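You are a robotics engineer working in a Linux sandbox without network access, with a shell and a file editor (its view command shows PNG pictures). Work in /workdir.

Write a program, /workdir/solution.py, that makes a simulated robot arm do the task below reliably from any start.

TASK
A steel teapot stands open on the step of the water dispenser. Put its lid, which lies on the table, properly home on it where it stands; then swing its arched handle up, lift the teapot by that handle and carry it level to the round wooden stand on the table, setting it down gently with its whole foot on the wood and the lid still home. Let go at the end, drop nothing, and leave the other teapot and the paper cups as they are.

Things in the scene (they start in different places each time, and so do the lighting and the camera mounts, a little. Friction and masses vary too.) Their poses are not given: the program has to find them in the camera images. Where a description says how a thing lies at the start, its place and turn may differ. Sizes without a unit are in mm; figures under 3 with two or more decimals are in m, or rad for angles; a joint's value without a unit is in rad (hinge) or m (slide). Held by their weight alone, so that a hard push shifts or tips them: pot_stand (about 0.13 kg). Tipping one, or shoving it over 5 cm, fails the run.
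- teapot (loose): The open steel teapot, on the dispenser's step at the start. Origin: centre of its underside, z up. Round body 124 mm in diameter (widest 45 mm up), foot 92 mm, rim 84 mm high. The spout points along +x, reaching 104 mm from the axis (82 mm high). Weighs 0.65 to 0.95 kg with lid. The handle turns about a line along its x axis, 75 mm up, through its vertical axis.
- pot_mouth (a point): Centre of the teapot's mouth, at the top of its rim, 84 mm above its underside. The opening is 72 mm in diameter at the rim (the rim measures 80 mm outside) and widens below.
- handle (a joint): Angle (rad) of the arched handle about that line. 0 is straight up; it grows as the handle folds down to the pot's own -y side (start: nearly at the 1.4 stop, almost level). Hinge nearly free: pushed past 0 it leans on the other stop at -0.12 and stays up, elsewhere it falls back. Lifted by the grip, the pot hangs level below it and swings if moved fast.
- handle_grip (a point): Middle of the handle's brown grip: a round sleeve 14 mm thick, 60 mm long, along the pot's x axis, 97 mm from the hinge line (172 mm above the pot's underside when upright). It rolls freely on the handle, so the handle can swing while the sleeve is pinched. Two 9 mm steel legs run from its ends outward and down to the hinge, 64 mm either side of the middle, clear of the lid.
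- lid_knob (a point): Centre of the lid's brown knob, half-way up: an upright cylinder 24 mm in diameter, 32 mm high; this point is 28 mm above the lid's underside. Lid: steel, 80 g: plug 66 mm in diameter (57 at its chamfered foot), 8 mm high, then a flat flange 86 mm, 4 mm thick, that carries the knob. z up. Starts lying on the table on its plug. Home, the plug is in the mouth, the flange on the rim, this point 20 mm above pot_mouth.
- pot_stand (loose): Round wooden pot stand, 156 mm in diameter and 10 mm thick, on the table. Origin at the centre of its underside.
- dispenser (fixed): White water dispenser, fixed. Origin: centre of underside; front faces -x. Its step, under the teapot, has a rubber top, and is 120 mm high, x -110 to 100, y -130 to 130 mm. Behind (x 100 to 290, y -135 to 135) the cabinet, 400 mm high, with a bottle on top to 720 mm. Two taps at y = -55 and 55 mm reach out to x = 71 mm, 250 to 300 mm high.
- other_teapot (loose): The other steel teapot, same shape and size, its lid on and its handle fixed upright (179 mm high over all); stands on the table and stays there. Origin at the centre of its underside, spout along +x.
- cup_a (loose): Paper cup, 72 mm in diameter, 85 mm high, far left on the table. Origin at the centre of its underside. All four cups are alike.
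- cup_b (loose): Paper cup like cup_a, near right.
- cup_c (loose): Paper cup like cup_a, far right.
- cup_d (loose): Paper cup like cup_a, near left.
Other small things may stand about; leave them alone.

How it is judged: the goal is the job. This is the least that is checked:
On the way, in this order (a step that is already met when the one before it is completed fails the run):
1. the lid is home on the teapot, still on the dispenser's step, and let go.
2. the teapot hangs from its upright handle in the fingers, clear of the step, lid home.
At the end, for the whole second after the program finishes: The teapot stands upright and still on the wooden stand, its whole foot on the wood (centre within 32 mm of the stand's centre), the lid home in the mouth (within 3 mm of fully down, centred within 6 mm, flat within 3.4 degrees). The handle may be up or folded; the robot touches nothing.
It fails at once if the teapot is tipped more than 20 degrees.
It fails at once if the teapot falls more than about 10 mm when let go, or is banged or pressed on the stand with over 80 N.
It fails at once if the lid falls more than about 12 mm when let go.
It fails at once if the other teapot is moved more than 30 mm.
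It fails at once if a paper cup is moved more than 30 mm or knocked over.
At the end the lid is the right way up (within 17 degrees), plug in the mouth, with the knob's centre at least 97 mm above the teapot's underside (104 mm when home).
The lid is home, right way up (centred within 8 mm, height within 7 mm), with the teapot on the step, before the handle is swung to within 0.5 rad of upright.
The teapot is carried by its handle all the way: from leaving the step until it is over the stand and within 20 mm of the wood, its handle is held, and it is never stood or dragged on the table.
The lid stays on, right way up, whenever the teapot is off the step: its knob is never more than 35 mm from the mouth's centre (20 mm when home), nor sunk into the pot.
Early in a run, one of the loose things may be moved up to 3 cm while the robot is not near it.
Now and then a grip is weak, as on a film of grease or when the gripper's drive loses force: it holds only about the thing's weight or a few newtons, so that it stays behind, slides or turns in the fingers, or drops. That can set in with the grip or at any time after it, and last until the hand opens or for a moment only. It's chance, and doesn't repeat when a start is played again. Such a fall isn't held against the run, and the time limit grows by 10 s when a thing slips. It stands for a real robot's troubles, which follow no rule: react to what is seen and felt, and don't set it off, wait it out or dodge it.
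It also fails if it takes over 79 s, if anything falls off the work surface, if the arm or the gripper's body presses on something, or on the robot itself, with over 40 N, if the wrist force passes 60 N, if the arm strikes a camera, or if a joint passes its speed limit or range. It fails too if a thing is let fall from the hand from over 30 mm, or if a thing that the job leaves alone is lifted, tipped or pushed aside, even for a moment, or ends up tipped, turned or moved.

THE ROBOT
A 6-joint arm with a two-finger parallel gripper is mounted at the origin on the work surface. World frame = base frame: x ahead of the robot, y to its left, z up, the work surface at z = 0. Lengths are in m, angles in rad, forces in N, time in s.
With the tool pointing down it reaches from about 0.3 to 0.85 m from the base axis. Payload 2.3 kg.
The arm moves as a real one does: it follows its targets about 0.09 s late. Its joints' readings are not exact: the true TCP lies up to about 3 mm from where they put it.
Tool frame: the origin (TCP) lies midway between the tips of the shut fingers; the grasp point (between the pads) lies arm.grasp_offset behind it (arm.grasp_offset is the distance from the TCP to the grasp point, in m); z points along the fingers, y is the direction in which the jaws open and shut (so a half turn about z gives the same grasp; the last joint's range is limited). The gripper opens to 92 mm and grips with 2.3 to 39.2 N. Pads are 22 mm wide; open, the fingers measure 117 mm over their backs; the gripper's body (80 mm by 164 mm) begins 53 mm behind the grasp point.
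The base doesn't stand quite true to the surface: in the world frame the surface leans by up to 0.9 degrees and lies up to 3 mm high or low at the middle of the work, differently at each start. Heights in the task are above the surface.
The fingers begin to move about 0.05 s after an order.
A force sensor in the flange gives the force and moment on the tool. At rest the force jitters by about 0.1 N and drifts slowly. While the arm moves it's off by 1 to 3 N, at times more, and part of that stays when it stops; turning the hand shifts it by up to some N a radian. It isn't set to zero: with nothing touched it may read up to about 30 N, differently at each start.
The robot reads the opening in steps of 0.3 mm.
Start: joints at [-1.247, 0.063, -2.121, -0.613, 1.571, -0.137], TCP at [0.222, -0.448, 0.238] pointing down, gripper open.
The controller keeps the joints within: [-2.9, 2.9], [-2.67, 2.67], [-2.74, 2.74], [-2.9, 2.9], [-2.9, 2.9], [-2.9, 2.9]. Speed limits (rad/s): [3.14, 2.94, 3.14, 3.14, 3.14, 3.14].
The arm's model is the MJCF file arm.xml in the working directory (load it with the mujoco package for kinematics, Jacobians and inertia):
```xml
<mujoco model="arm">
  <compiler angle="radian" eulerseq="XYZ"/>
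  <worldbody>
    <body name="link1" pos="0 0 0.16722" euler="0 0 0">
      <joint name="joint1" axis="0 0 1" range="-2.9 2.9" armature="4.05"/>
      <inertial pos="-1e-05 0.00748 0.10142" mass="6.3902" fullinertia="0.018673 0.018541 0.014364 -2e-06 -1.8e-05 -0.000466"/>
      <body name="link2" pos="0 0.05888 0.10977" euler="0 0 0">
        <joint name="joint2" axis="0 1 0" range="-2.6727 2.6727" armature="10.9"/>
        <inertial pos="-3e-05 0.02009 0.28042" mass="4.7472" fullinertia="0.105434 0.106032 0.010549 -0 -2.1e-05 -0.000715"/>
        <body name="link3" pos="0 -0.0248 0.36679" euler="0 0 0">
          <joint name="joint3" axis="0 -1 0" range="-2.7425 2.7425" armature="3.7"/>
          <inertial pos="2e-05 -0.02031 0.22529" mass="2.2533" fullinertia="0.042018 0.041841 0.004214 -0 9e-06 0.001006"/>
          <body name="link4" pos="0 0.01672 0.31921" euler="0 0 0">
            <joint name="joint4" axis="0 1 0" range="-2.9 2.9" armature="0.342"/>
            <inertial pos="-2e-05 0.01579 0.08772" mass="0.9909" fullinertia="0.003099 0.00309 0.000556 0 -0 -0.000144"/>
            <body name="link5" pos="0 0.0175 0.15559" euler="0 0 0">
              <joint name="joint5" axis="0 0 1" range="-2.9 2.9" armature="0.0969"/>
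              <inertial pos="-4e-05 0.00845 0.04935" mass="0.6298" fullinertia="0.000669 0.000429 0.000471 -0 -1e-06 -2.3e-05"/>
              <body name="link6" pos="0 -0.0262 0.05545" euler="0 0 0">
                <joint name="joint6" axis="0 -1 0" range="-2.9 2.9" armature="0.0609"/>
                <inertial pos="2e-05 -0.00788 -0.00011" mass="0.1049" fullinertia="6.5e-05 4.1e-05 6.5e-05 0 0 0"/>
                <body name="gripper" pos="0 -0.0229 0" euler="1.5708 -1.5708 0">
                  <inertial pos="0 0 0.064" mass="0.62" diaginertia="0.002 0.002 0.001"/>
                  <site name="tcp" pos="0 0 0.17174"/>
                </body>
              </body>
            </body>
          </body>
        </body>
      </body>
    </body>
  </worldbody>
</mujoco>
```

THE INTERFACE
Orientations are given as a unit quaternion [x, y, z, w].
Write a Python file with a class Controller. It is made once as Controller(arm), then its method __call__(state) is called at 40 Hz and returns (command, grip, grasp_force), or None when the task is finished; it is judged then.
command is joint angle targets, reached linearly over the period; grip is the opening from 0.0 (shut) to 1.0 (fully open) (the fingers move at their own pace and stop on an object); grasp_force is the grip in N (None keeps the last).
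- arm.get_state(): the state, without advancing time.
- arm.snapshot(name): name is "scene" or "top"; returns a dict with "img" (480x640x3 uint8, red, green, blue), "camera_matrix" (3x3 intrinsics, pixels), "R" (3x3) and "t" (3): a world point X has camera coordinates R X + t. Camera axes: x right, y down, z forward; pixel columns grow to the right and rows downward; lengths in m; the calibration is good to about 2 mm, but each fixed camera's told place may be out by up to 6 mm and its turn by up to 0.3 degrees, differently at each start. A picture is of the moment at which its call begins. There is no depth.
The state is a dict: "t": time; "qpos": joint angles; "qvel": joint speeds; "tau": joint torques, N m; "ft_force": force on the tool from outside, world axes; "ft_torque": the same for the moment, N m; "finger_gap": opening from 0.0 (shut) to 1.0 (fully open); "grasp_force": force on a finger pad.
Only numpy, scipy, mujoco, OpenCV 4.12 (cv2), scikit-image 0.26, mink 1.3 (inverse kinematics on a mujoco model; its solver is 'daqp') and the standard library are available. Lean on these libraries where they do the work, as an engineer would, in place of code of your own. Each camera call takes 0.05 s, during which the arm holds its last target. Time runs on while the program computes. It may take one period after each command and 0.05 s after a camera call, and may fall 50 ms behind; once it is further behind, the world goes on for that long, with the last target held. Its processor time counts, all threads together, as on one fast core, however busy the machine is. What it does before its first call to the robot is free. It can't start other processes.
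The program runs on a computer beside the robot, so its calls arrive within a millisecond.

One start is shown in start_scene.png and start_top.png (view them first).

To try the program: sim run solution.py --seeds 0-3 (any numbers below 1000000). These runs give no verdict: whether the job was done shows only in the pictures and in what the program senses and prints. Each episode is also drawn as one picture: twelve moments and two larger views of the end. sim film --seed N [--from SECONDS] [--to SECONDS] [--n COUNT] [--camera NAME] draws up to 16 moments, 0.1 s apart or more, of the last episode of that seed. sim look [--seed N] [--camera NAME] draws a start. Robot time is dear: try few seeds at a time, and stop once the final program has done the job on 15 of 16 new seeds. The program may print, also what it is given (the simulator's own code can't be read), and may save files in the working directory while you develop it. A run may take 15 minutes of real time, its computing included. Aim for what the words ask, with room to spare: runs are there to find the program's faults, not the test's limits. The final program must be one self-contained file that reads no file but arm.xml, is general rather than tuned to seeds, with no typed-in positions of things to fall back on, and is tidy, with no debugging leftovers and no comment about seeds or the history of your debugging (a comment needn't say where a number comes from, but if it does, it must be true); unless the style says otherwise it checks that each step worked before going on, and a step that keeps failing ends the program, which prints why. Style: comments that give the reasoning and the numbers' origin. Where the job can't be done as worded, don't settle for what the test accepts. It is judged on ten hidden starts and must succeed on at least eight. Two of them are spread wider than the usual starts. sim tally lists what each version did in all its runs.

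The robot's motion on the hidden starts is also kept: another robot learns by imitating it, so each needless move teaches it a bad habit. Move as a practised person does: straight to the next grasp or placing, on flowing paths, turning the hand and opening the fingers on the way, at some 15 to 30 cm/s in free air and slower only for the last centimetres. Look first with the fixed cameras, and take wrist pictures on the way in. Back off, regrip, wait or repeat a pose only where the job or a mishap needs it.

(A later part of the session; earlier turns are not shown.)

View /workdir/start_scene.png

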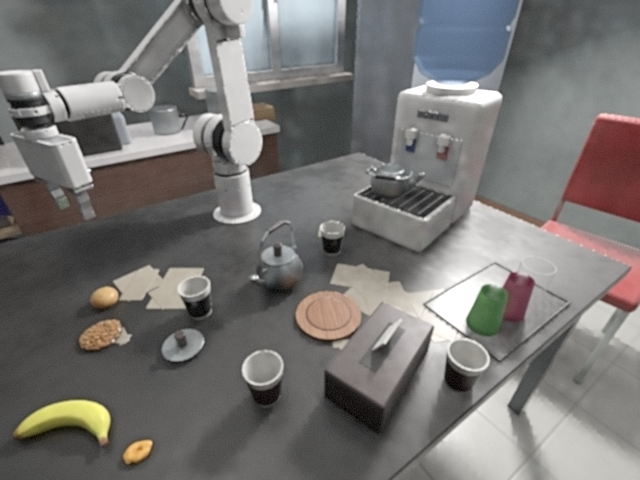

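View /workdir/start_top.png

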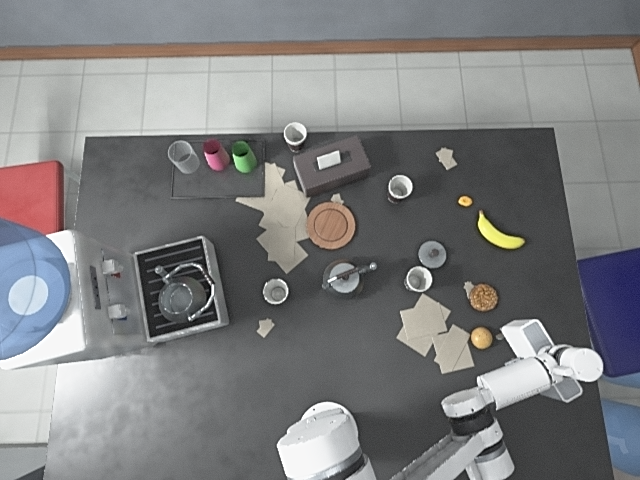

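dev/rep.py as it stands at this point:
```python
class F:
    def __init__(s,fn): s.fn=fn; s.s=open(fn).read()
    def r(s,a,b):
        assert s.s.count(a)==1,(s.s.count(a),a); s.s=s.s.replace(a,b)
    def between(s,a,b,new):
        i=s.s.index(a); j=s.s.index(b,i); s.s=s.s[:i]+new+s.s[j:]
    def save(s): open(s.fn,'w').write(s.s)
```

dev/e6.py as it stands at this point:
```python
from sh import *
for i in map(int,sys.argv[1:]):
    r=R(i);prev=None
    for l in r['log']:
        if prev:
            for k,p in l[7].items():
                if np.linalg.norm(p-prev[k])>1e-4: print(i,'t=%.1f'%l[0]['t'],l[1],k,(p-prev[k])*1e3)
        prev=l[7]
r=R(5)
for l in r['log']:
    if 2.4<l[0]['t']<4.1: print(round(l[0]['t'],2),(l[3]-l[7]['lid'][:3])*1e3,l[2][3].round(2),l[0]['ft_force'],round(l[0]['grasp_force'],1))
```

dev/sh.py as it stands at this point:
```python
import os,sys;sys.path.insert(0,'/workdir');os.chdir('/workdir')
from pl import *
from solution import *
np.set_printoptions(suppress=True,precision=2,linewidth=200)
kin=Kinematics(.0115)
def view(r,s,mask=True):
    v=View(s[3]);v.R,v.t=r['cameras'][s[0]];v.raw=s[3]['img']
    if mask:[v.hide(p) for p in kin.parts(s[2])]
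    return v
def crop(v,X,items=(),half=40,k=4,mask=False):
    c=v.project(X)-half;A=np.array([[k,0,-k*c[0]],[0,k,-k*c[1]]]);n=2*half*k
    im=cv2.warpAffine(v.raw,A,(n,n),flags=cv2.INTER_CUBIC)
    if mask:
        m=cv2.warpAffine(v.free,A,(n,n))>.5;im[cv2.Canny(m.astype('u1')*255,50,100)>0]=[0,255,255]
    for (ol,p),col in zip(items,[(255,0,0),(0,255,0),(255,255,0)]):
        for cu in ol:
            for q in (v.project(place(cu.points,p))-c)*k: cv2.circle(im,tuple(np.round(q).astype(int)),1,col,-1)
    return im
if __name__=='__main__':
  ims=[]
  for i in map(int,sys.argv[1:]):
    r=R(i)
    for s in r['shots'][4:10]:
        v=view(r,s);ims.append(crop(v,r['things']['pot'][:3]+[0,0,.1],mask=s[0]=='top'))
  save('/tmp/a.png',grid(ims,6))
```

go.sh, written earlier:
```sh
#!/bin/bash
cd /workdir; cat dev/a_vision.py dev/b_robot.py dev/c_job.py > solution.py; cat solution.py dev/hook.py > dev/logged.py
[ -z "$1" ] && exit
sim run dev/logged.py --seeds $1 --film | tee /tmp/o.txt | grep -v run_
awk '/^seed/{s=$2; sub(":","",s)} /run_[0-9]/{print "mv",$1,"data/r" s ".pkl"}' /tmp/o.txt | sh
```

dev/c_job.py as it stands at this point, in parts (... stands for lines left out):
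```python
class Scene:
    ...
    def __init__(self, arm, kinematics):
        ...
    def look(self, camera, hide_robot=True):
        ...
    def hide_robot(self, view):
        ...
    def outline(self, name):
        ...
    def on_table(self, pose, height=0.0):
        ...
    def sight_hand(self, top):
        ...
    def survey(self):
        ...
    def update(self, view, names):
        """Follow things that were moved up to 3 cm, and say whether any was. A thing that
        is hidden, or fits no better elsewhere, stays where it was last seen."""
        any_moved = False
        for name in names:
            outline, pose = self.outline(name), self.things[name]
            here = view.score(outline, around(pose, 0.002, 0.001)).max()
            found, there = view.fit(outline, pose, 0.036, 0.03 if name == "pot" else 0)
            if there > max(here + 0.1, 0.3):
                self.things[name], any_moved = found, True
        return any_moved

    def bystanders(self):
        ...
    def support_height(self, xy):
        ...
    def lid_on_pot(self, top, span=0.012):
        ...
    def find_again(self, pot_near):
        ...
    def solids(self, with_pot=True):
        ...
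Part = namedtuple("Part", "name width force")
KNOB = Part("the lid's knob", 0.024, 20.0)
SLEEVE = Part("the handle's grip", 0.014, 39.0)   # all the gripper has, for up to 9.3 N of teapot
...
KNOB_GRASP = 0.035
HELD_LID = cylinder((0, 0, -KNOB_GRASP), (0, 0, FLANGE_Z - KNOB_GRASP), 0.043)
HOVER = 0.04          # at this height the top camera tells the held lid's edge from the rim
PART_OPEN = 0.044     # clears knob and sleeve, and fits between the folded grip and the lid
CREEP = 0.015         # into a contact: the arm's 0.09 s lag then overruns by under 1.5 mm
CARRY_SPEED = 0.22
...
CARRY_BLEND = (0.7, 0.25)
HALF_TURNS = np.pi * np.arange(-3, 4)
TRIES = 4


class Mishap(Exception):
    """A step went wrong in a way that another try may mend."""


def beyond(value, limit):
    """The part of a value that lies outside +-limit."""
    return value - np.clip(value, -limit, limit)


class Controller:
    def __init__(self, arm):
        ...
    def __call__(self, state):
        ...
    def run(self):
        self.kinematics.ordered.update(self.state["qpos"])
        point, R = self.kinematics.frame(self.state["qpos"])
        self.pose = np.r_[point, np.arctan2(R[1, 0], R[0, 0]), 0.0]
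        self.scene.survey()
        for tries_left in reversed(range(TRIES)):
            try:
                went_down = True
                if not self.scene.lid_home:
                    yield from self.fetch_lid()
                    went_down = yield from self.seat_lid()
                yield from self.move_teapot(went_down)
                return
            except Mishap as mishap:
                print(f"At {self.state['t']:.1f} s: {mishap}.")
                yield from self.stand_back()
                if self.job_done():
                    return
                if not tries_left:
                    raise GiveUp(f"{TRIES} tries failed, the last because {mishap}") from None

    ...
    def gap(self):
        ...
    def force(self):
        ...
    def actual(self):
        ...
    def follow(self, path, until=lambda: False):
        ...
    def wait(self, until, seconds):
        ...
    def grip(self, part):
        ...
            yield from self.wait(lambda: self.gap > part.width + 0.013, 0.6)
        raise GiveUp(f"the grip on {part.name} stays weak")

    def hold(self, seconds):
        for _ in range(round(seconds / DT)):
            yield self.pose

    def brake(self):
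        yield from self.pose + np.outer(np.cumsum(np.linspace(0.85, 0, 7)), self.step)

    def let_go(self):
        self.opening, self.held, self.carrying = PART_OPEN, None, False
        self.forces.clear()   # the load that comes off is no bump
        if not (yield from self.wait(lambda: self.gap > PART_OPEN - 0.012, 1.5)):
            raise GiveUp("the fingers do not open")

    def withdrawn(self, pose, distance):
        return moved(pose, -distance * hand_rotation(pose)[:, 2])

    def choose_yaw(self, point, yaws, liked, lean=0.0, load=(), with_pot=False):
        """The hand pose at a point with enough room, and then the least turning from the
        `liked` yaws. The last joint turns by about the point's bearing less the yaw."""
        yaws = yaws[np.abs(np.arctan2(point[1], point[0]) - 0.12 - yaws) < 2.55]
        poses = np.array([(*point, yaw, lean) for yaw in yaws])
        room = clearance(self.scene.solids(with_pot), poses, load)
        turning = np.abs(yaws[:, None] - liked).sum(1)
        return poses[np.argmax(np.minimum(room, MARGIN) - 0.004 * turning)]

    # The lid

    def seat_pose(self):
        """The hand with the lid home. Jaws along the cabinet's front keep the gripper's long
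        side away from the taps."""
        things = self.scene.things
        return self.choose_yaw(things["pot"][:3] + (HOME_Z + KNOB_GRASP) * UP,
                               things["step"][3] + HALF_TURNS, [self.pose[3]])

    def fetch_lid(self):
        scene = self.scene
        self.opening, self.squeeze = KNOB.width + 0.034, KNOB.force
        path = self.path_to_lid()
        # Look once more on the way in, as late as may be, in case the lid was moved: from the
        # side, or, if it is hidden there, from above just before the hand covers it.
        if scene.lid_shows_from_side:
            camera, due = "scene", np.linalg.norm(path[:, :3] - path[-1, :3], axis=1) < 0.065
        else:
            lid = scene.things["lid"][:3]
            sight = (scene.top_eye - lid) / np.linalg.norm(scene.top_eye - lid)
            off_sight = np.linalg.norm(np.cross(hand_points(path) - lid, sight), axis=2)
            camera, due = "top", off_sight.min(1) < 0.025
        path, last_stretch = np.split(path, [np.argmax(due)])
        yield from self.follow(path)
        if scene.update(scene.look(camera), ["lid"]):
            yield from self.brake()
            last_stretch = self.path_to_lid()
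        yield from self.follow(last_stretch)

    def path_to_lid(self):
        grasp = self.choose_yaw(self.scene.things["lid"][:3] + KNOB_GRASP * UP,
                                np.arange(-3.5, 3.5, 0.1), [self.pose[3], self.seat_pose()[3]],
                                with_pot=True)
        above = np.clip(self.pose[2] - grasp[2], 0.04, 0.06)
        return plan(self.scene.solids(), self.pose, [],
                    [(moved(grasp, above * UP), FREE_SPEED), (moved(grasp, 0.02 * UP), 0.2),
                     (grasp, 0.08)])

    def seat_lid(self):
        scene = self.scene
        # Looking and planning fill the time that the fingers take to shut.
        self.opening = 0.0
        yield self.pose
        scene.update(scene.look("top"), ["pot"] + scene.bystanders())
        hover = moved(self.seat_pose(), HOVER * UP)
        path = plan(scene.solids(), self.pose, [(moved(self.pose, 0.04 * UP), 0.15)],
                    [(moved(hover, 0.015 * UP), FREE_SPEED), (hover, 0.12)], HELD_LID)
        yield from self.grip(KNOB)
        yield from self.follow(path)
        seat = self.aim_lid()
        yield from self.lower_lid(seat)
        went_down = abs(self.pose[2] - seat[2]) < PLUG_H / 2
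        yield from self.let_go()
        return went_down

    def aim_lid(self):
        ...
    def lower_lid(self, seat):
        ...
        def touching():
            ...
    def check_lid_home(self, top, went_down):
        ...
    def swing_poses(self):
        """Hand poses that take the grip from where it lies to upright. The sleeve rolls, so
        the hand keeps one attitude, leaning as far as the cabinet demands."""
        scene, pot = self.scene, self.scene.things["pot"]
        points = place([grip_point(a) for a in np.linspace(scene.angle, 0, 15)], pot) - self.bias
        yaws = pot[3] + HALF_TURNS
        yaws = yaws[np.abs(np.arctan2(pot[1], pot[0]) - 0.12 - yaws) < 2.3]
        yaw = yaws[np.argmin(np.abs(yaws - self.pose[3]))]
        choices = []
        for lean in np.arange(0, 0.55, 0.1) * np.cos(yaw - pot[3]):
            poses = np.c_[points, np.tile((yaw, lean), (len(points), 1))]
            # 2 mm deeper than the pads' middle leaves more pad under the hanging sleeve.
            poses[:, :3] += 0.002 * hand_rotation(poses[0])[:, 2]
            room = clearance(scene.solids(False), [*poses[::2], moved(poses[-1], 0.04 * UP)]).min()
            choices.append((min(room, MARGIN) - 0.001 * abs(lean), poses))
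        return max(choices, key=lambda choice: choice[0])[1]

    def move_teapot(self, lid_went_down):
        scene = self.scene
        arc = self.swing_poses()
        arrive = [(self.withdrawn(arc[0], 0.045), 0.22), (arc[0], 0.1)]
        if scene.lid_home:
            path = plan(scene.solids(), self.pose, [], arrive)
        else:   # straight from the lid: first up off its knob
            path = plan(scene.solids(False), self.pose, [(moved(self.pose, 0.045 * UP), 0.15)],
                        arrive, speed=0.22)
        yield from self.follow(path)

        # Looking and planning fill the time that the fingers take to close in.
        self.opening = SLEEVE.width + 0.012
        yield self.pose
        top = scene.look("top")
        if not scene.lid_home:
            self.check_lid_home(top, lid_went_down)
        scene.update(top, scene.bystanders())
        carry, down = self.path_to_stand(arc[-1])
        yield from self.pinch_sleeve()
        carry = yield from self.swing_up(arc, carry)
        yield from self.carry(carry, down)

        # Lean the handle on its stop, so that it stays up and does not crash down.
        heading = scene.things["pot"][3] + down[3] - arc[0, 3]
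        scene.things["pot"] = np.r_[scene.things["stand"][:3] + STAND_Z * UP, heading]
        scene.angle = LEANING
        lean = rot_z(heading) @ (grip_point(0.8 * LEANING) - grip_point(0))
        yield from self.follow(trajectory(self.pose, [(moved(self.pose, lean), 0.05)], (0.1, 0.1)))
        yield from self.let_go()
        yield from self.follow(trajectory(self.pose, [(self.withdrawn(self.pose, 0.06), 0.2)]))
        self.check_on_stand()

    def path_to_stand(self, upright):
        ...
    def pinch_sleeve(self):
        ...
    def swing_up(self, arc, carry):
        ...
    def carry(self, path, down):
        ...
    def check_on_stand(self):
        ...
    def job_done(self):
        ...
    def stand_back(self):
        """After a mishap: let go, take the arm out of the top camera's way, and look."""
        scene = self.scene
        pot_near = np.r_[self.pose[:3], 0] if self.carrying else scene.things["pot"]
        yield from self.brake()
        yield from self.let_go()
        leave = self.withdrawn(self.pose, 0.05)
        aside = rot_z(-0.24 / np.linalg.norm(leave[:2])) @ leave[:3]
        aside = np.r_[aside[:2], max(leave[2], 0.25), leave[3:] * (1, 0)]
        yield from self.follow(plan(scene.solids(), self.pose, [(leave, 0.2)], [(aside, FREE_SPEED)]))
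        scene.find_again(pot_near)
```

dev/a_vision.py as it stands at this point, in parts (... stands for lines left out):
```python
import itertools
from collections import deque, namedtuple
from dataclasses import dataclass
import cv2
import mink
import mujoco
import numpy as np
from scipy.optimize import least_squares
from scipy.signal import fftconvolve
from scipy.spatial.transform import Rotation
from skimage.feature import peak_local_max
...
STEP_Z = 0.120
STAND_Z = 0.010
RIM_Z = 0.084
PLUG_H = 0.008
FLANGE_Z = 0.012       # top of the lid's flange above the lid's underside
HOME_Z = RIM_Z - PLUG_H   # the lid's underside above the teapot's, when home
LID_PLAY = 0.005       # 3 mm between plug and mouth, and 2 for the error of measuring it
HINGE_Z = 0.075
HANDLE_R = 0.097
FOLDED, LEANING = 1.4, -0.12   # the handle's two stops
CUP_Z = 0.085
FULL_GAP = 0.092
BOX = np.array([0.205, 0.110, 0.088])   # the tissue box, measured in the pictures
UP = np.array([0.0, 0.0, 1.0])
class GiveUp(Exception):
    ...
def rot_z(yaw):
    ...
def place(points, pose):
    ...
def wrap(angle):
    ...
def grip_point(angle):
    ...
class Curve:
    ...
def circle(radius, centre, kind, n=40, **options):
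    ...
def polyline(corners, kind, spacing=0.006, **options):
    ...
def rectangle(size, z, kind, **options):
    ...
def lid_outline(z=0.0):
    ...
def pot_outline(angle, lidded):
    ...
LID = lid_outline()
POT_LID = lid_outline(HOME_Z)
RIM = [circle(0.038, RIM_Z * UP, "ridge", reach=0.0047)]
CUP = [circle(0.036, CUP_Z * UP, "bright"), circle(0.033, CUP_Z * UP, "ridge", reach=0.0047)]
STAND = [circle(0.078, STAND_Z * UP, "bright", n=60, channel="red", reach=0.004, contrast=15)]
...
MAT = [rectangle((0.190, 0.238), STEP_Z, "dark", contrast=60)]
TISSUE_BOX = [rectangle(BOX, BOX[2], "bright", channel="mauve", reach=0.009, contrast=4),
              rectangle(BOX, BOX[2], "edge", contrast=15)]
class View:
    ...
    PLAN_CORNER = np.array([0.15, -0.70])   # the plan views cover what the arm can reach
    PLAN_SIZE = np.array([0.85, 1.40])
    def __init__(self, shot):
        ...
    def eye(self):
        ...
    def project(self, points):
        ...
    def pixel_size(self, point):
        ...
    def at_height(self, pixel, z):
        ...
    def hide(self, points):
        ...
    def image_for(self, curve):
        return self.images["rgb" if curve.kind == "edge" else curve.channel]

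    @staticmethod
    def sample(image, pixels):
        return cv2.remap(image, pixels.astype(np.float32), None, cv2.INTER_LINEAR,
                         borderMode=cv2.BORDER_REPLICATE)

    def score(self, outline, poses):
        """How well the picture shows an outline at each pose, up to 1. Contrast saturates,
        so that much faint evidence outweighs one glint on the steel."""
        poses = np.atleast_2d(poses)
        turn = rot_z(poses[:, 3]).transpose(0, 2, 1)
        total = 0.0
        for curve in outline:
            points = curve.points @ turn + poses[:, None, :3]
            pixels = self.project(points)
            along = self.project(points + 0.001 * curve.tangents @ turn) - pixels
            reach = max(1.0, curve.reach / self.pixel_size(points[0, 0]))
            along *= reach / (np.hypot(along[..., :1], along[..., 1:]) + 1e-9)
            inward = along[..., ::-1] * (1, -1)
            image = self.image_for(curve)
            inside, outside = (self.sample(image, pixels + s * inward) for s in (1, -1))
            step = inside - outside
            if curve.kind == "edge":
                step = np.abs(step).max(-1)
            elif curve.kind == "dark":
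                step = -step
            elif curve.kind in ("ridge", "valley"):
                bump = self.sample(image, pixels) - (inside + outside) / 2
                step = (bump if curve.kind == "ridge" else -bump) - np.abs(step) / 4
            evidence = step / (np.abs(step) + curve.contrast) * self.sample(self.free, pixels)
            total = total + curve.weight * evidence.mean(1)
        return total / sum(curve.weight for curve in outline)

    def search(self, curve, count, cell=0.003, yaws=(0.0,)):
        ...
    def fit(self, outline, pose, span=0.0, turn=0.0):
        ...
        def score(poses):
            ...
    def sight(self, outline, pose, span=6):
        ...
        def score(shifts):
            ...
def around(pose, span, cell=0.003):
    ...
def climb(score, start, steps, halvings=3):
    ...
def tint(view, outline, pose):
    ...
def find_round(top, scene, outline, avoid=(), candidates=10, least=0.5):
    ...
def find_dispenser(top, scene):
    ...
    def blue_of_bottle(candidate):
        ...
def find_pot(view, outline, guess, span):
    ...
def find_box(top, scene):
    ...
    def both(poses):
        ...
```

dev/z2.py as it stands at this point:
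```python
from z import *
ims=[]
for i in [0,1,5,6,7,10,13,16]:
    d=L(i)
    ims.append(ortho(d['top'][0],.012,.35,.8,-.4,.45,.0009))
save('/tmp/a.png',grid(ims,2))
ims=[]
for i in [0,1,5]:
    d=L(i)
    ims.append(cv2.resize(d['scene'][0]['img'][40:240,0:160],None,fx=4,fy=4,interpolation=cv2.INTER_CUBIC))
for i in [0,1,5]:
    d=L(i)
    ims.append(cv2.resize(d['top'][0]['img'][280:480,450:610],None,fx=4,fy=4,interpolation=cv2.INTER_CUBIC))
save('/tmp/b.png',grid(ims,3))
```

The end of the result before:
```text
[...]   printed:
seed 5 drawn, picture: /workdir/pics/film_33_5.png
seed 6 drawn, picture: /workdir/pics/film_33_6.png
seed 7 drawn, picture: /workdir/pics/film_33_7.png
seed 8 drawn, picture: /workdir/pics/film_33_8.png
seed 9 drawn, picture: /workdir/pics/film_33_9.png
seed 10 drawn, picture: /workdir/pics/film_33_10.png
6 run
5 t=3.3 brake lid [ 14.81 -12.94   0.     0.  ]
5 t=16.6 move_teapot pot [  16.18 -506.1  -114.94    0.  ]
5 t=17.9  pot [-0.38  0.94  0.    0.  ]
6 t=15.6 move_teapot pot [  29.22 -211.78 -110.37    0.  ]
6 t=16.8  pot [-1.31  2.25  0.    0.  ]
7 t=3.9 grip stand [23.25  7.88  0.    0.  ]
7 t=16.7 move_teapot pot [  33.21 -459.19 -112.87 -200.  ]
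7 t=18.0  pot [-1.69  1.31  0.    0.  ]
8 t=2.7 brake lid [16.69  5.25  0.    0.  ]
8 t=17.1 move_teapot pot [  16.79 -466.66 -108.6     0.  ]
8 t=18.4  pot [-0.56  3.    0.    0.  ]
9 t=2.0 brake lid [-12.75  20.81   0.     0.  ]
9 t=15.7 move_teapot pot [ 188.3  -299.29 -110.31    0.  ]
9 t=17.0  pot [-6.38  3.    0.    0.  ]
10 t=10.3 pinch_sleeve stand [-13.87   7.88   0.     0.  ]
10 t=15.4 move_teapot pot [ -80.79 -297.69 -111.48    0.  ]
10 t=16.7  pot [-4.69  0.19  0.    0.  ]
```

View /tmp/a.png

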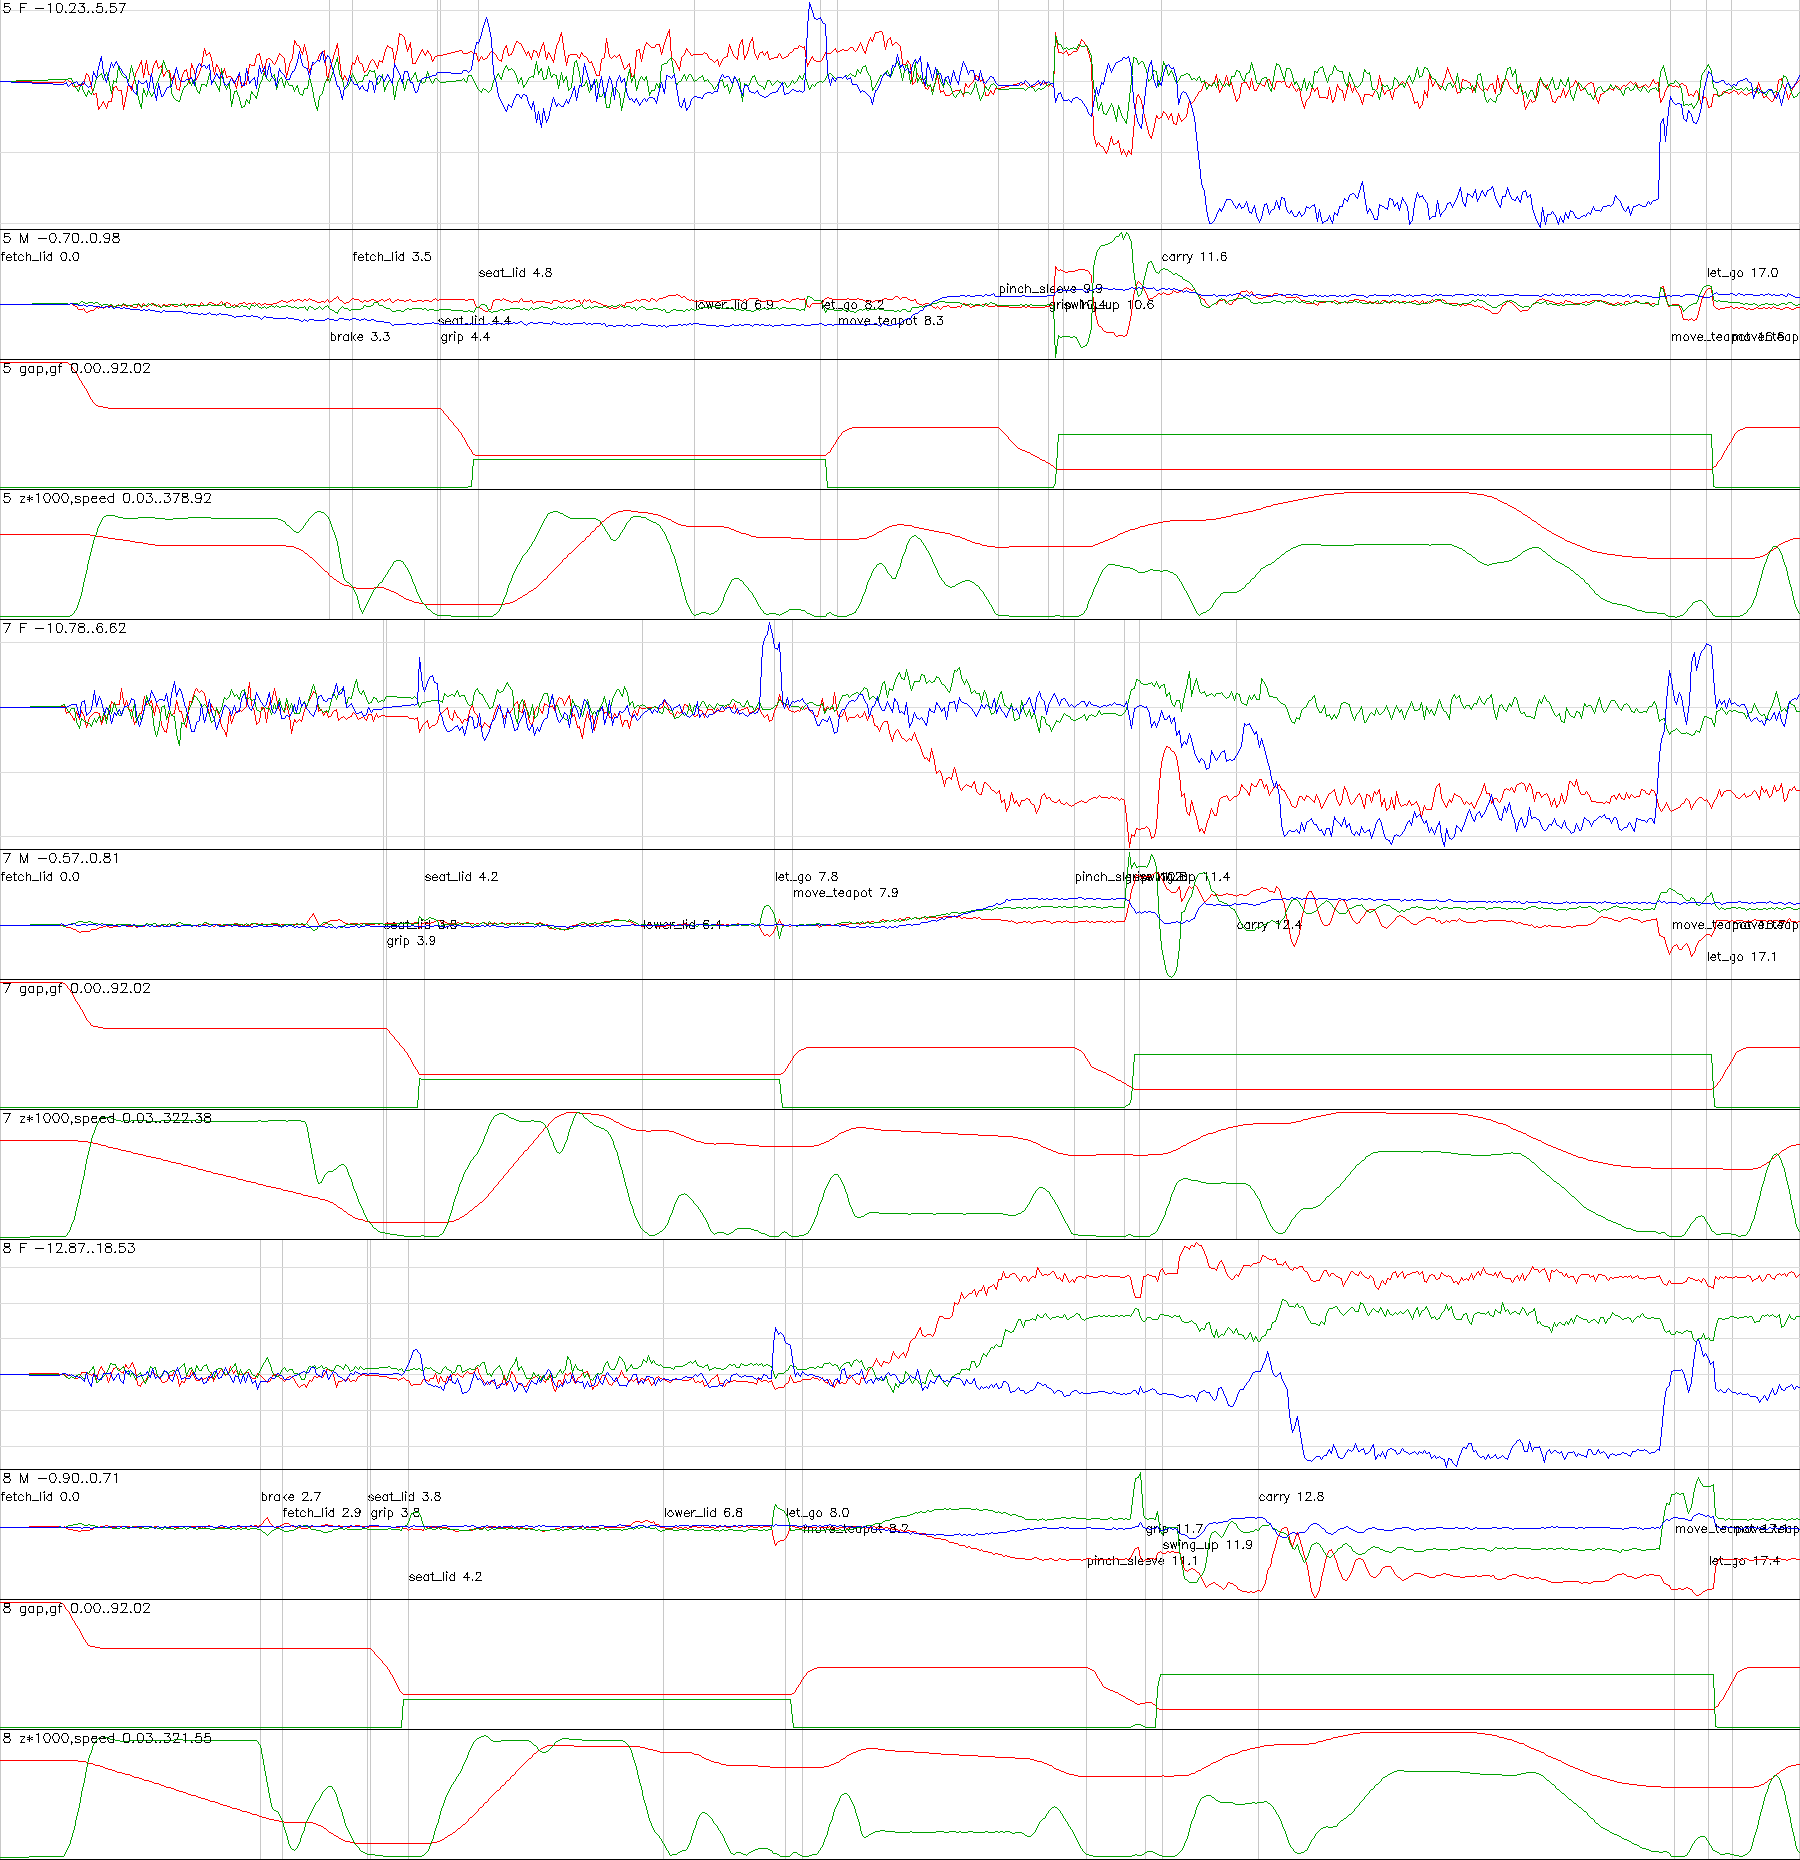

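```bash
cd /workdir/dev; python - <<'E'
from rep import F
f=F('c_job.py')
f.r('''    def brake(self):
        yield from self.pose + np.outer(np.cumsum(np.linspace(0.85, 0, 7)), self.step)
''','''    def braking(self):
        """The poses that bring the present motion gently to rest."""
        return self.pose + np.outer(np.cumsum(np.linspace(0.85, 0, 7)), self.step)
''')
f.r('''            yield from self.brake()
            last_stretch = self.path_to_lid()
''','''            # Steer over without stopping: the new path starts while the old one runs out.
            braking = self.braking()
            last_stretch = self.path_to_lid(braking[-1])
            last_stretch[:len(braking)] += braking - braking[-1]
''')
f.r("path = self.path_to_lid()","path = self.path_to_lid(self.pose)")
f.r("yield from self.brake()","yield from self.braking()")
f.between("    def path_to_lid","    def seat_lid",'''    def path_to_lid(self, start):
        grasp = self.choose_yaw(self.scene.things["lid"][:3] + KNOB_GRASP * UP,
                                np.arange(-3.5, 3.5, 0.1), [start[3], self.seat_pose()[3]],
                                with_pot=True)
        # From 4 cm up the fingertips are 2 cm over the knob; below that the way is straight down.
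        above = np.clip(start[2] - grasp[2], 0.04, 0.06)
        return plan(self.scene.solids(), start, [],
                    [(moved(grasp, above * UP), FREE_SPEED), (moved(grasp, 0.02 * UP), 0.2),
                     (grasp, 0.08)])

''')
f.between("    def choose_yaw","    # The lid\n",'''    def choose_yaw(self, point, yaws, liked, lean=0.0, load=(), with_pot=False):
        """The hand pose at a point with enough room, and then the least turning from the
        `liked` yaws; a radian of turning is thought worth 4 mm of room."""
        yaws = wrist_allows(point, yaws)
        poses = np.array([(*point, yaw, lean) for yaw in yaws])
        room = clearance(self.scene.solids(with_pot), poses, load)
        turning = np.linalg.norm(yaws[:, None] - liked, axis=1)
        return poses[np.argmax(np.minimum(room, MARGIN) - 0.004 * turning)]

    def handle_yaw(self):
        """The nearest yaw that has the pads along the sleeve, all through the swing."""
        pot = self.scene.things["pot"]
        yaws = pot[3] + HALF_TURNS
        for angle in (self.scene.angle, 0.0):
            yaws = wrist_allows(place(grip_point(angle), pot), yaws)
        return yaws[np.argmin(np.abs(yaws - self.pose[3]))]

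''')
f.r('''        side away from the taps."""''','''        side away from the taps. Of the two ways round, the one nearer the handle's yaw puts
        the turning on the long way here."""''')
f.r('things["step"][3] + HALF_TURNS, [self.pose[3]])','things["step"][3] + HALF_TURNS, [self.pose[3]] + 2 * [self.handle_yaw()])')
f.between("        yaws = pot[3] + HALF_TURNS\n        yaws = yaws[np.abs(np.arctan2(pot","        choices = []","        yaw = self.handle_yaw()\n")
f.r('''def beyond(''','''def wrist_allows(point, yaws):
    """The yaws that keep the last joint 0.25 rad inside its range of 2.9. It turns by the
    first joint's angle less the yaw, and the hand hangs 68 mm left of the arm's plane."""
    first_joint = np.arctan2(point[1], point[0]) - np.arcsin(0.068 / np.hypot(*point[:2]))
    return yaws[np.abs(first_joint - yaws) < 2.65]


def beyond(''')
f.r("max(here + 0.1, 0.3)","max(here + 0.1, 0.22)")
f.r('''        scene.update(top, scene.bystanders())
        carry''','''        scene.update(top, scene.bystanders())
        if top.share_in_view(STAND[0], scene.things["stand"]) < 0.6:
            scene.update(scene.look("scene"), ["stand"])
        carry''')
f.save()
f=F('a_vision.py')
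f.r('''    def score(self''','''    def share_in_view(self, curve, pose):
        return self.sample(self.free, self.project(place(curve.points, pose))[None]).mean()

    def score(self''')
f.save()
E
./go.sh 11-18;  python e6.py 11 12 13 14 15 16 17 18 | grep -v '^[0-9]\.' | grep -v 'move_teapot pot'
cat > e9.py <<'E'
from sh import *
# per-run summary and a sheet of: seated lid (top), end (scene)
ims=[]
for i in map(int,sys.argv[1:]):
    r=R(i);log=r['log'];g=lambda tag:[l for l in log if l[1]==tag]
    try:
        ll=g('lower_lid');pot=ll[-1][7]['pot'];dz=ll[-1][3][2]-pot[2]-HOME_Z-KNOB_GRASP;f=ll[-1][0]['ft_force']-ll[2][0]['ft_force']
        c=g('carry');st=c[-1][7]['stand'];q=np.array([l[0]['qpos'] for l in log]);yaw=[x[-1][2][3] for x in(g('fetch_lid'),ll,g('swing_up'),c)]
        print(i,'seat dz %.1f'%(dz*1e3),'F',f,'n',len(ll),'bias',r['bias'][:2]*1e3,'down dz %.1f'%((c[-1][3][2]-st[2]-.180)*1e3),'end off',(r['things']['pot']-st)[:2]*1e3,'yaws',np.array(yaw),'lean %.1f'%c[0][2][4],'q6 %.2f'%abs(q[:,5]).max())
    except Exception as e: print(i,'incomplete',e)
    s=[s for s in r['shots'] if s[1]=='move_teapot' and s[0]=='top']
    if s: v=view(r,s[-1]);ims.append(crop(v,pot[:3]+[0,0,.09],[(POT_LID[:1],pot)],half=30))
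    else: ims.append(np.zeros((240,240,3),'u1'))
    s=[s for s in r['shots'] if s[0]=='scene'][-1];im=crop(view(r,s),r['things']['stand'][:3]+[0,0,.08],half=60,k=2);cv2.putText(im,str(i),(3,20),0,.7,(255,255,0),2);ims.append(im)
save('/tmp/a.png',grid(ims,8))
E
python e9.py 5 6 7 8 9 10 11 12 13 14 15 16 17 18
```

View /tmp/a.png

```text
seed 11: ran (17.18 s, 0.56 s of it while the program computed)
  peaks (forces smoothed over 0.04 s; joint_speed as a share of its limit): {'wrist_N': 8.1, 'joint_speed': 0.45}
  printed:
seed 12: ran (20.63 s, 0.78 s of it while the program computed)
  peaks (forces smoothed over 0.04 s; joint_speed as a share of its limit): {'wrist_N': 7.96, 'joint_speed': 0.71}
  printed:
seed 13: ran (17.65 s, 0.6 s of it while the program computed)
  peaks (forces smoothed over 0.04 s; joint_speed as a share of its limit): {'wrist_N': 8.41, 'joint_speed': 0.43}
  printed:
seed 14: ran (18.24 s, 0.59 s of it while the program computed)
  peaks (forces smoothed over 0.04 s; joint_speed as a share of its limit): {'wrist_N': 7.64, 'joint_speed': 0.51}
  printed:
seed 15: ran (18.37 s, 0.42 s of it while the program computed)
  peaks (forces smoothed over 0.04 s; joint_speed as a share of its limit): {'wrist_N': 8.64, 'joint_speed': 0.5}
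  printed:
seed 16: ran (24.87 s, 1.3 s of it while the program computed)
  peaks (forces smoothed over 0.04 s; joint_speed as a share of its limit): {'wrist_N': 7.2, 'joint_speed': 0.53}
  printed:
    At 4.7 s: the lid's knob slipped from the fingers.
seed 17: ran (22.77 s, 0.9 s of it while the program computed)
  peaks (forces smoothed over 0.04 s; joint_speed as a share of its limit): {'wrist_N': 7.36, 'joint_speed': 0.71}
  printed:
    At 9.8 s: the lid does not look home.
seed 18: ran (18.66 s, 0.61 s of it while the program computed)
  peaks (forces smoothed over 0.04 s; joint_speed as a share of its limit): {'wrist_N': 7.19, 'joint_speed': 0.55}
  printed:
seed 11 drawn, picture: /workdir/pics/film_41_11.png
seed 12 drawn, picture: /workdir/pics/film_41_12.png
seed 13 drawn, picture: /workdir/pics/film_41_13.png
seed 14 drawn, picture: /workdir/pics/film_41_14.png
seed 15 drawn, picture: /workdir/pics/film_41_15.png
seed 16 drawn, picture: /workdir/pics/film_41_16.png
seed 17 drawn, picture: /workdir/pics/film_41_17.png
seed 18 drawn, picture: /workdir/pics/film_41_18.png
8 run
11 t=2.2 fetch_lid lid [  4.88 -20.06   0.     0.  ]
11 t=3.1 grip other [  7.12 -30.19   0.     0.  ]
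11 t=9.6 pinch_sleeve other [-6.37 29.44  0.    0.  ]
11 t=15.8  pot [-7.31  2.06  0.    0.  ]
12 t=3.2 fetch_lid lid [18.94  8.81  0.    0.  ]
12 t=19.3  pot [-1.5  -0.38  0.    0.  ]
13 t=3.5 grip stand [ 16.12 -21.38   0.     0.  ]
13 t=16.3  pot [-4.13  3.56  0.    0.  ]
14 t=3.3 grip cup 3 [12.75  5.06  0.    0.  ]
14 t=10.0 pinch_sleeve stand [-14.81   5.06   0.     0.  ]
14 t=10.0 pinch_sleeve cup 3 [-12.75  -4.69   0.     0.  ]
14 t=16.9  pot [-3.19 -0.56  0.    0.  ]
15 t=3.0 fetch_lid lid [-13.69 -23.63   0.     0.  ]
15 t=16.9  pot [-6.56  1.31  0.    0.  ]
16 t=6.7 fetch_lid pot [ 0.19 -0.94  0.    7.5 ]
16 t=6.7 fetch_lid lid [ 1.21 29.83 -0.14  0.  ]
16 t=23.5  pot [-0.75 -0.94  0.    0.  ]
17 t=11.6 move_teapot stand [15.75 14.44  0.    0.  ]
17 t=11.6 move_teapot lid [-107.88  755.15  204.44 5493.75]
17 t=21.4  pot [-6.38  6.    0.    0.  ]
18 t=3.1 grip stand [16.12  0.38  0.    0.  ]
18 t=17.3  pot [-5.25  0.38  0.    0.  ]
5 seat dz 2.4 F [-0.63 -0.07  5.25] n 48 bias [-1.7   0.01] down dz -0.5 end off [-0.38  0.94] yaws [-1.5  -1.54 -0.94 -0.94] lean 0.0 q6 2.00
6 seat dz 2.3 F [-0.84 -0.57  5.71] n 49 bias [-4.63  4.52] down dz 0.7 end off [-1.31  2.25] yaws [-1.5  -1.59  0.91  0.91] lean 0.1 q6 1.93
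7 seat dz 1.5 F [-0.94 -0.1   6.11] n 51 bias [-4.64  1.35] down dz -2.6 end off [-1.69  1.31] yaws [-0.9  -1.07  1.26  1.06] lean 0.0 q6 1.54
8 seat dz 2.4 F [-1.01 -0.5   6.17] n 48 bias [-0.33  2.09] down dz 0.8 end off [-0.56  3.  ] yaws [-1.2  -1.26  1.17  1.17] lean 0.3 q6 1.93
9 seat dz -0.7 F [-1.59 -0.47  6.68] n 57 bias [-2.14  1.49] down dz -0.5 end off [-6.38  3.  ] yaws [-1.3  -1.25 -0.91 -0.91] lean 0.0 q6 1.88
10 seat dz 1.5 F [-0.67 -0.74  5.36] n 50 bias [-0.31  1.08] down dz 1.7 end off [-4.69  0.19] yaws [-1.1  -1.37  0.51  0.51] lean 0.2 q6 1.85
11 seat dz 0.8 F [-0.76 -0.88  5.99] n 53 bias [-3.89  1.94] down dz 0.2 end off [-7.31  2.06] yaws [-0.4  -1.6  -0.91 -0.91] lean 0.0 q6 2.12
12 seat dz 1.1 F [-0.72  0.31  4.54] n 52 bias [-1.12  0.23] down dz 0.7 end off [-1.5  -0.38] yaws [-2.1  -1.38 -0.66 -0.66] lean 0.5 q6 2.10
13 seat dz 2.5 F [-0.8  -1.09  5.72] n 48 bias [-1.95  3.69] down dz -2.1 end off [-4.13  3.56] yaws [-1.2  -1.29 -0.73 -0.73] lean 0.0 q6 1.81
14 seat dz 0.9 F [-0.92 -0.53  5.27] n 52 bias [-3.42  4.27] down dz -0.0 end off [-3.19 -0.56] yaws [-1.2  -1.33  0.7   0.7 ] lean 0.3 q6 1.70
15 seat dz 1.0 F [-1.07 -0.99  6.54] n 52 bias [-1.42  2.74] down dz 3.3 end off [-6.56  1.31] yaws [-1.4  -1.57 -0.64 -0.64] lean 0.4 q6 2.33
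16 seat dz 0.8 F [-0.82 -0.46  5.04] n 52 bias [-1.62  1.94] down dz 1.1 end off [-0.75 -0.94] yaws [-1.2  -1.07  0.22  0.23] lean 0.2 q6 1.63
17 seat dz 6.2 F [-1.21 -0.04  4.52] n 42 bias [-4.83  3.16] down dz 2.1 end off [-6.38  6.  ] yaws [-2.   -1.27 -0.79 -0.79] lean 0.5 q6 1.91
18 seat dz 2.3 F [-1.16 -1.1   6.41] n 49 bias [-1.38 -0.58] down dz 0.8 end off [-5.25  0.38] yaws [-1.3  -1.45  0.73  0.93] lean 0.5 q6 2.05
```

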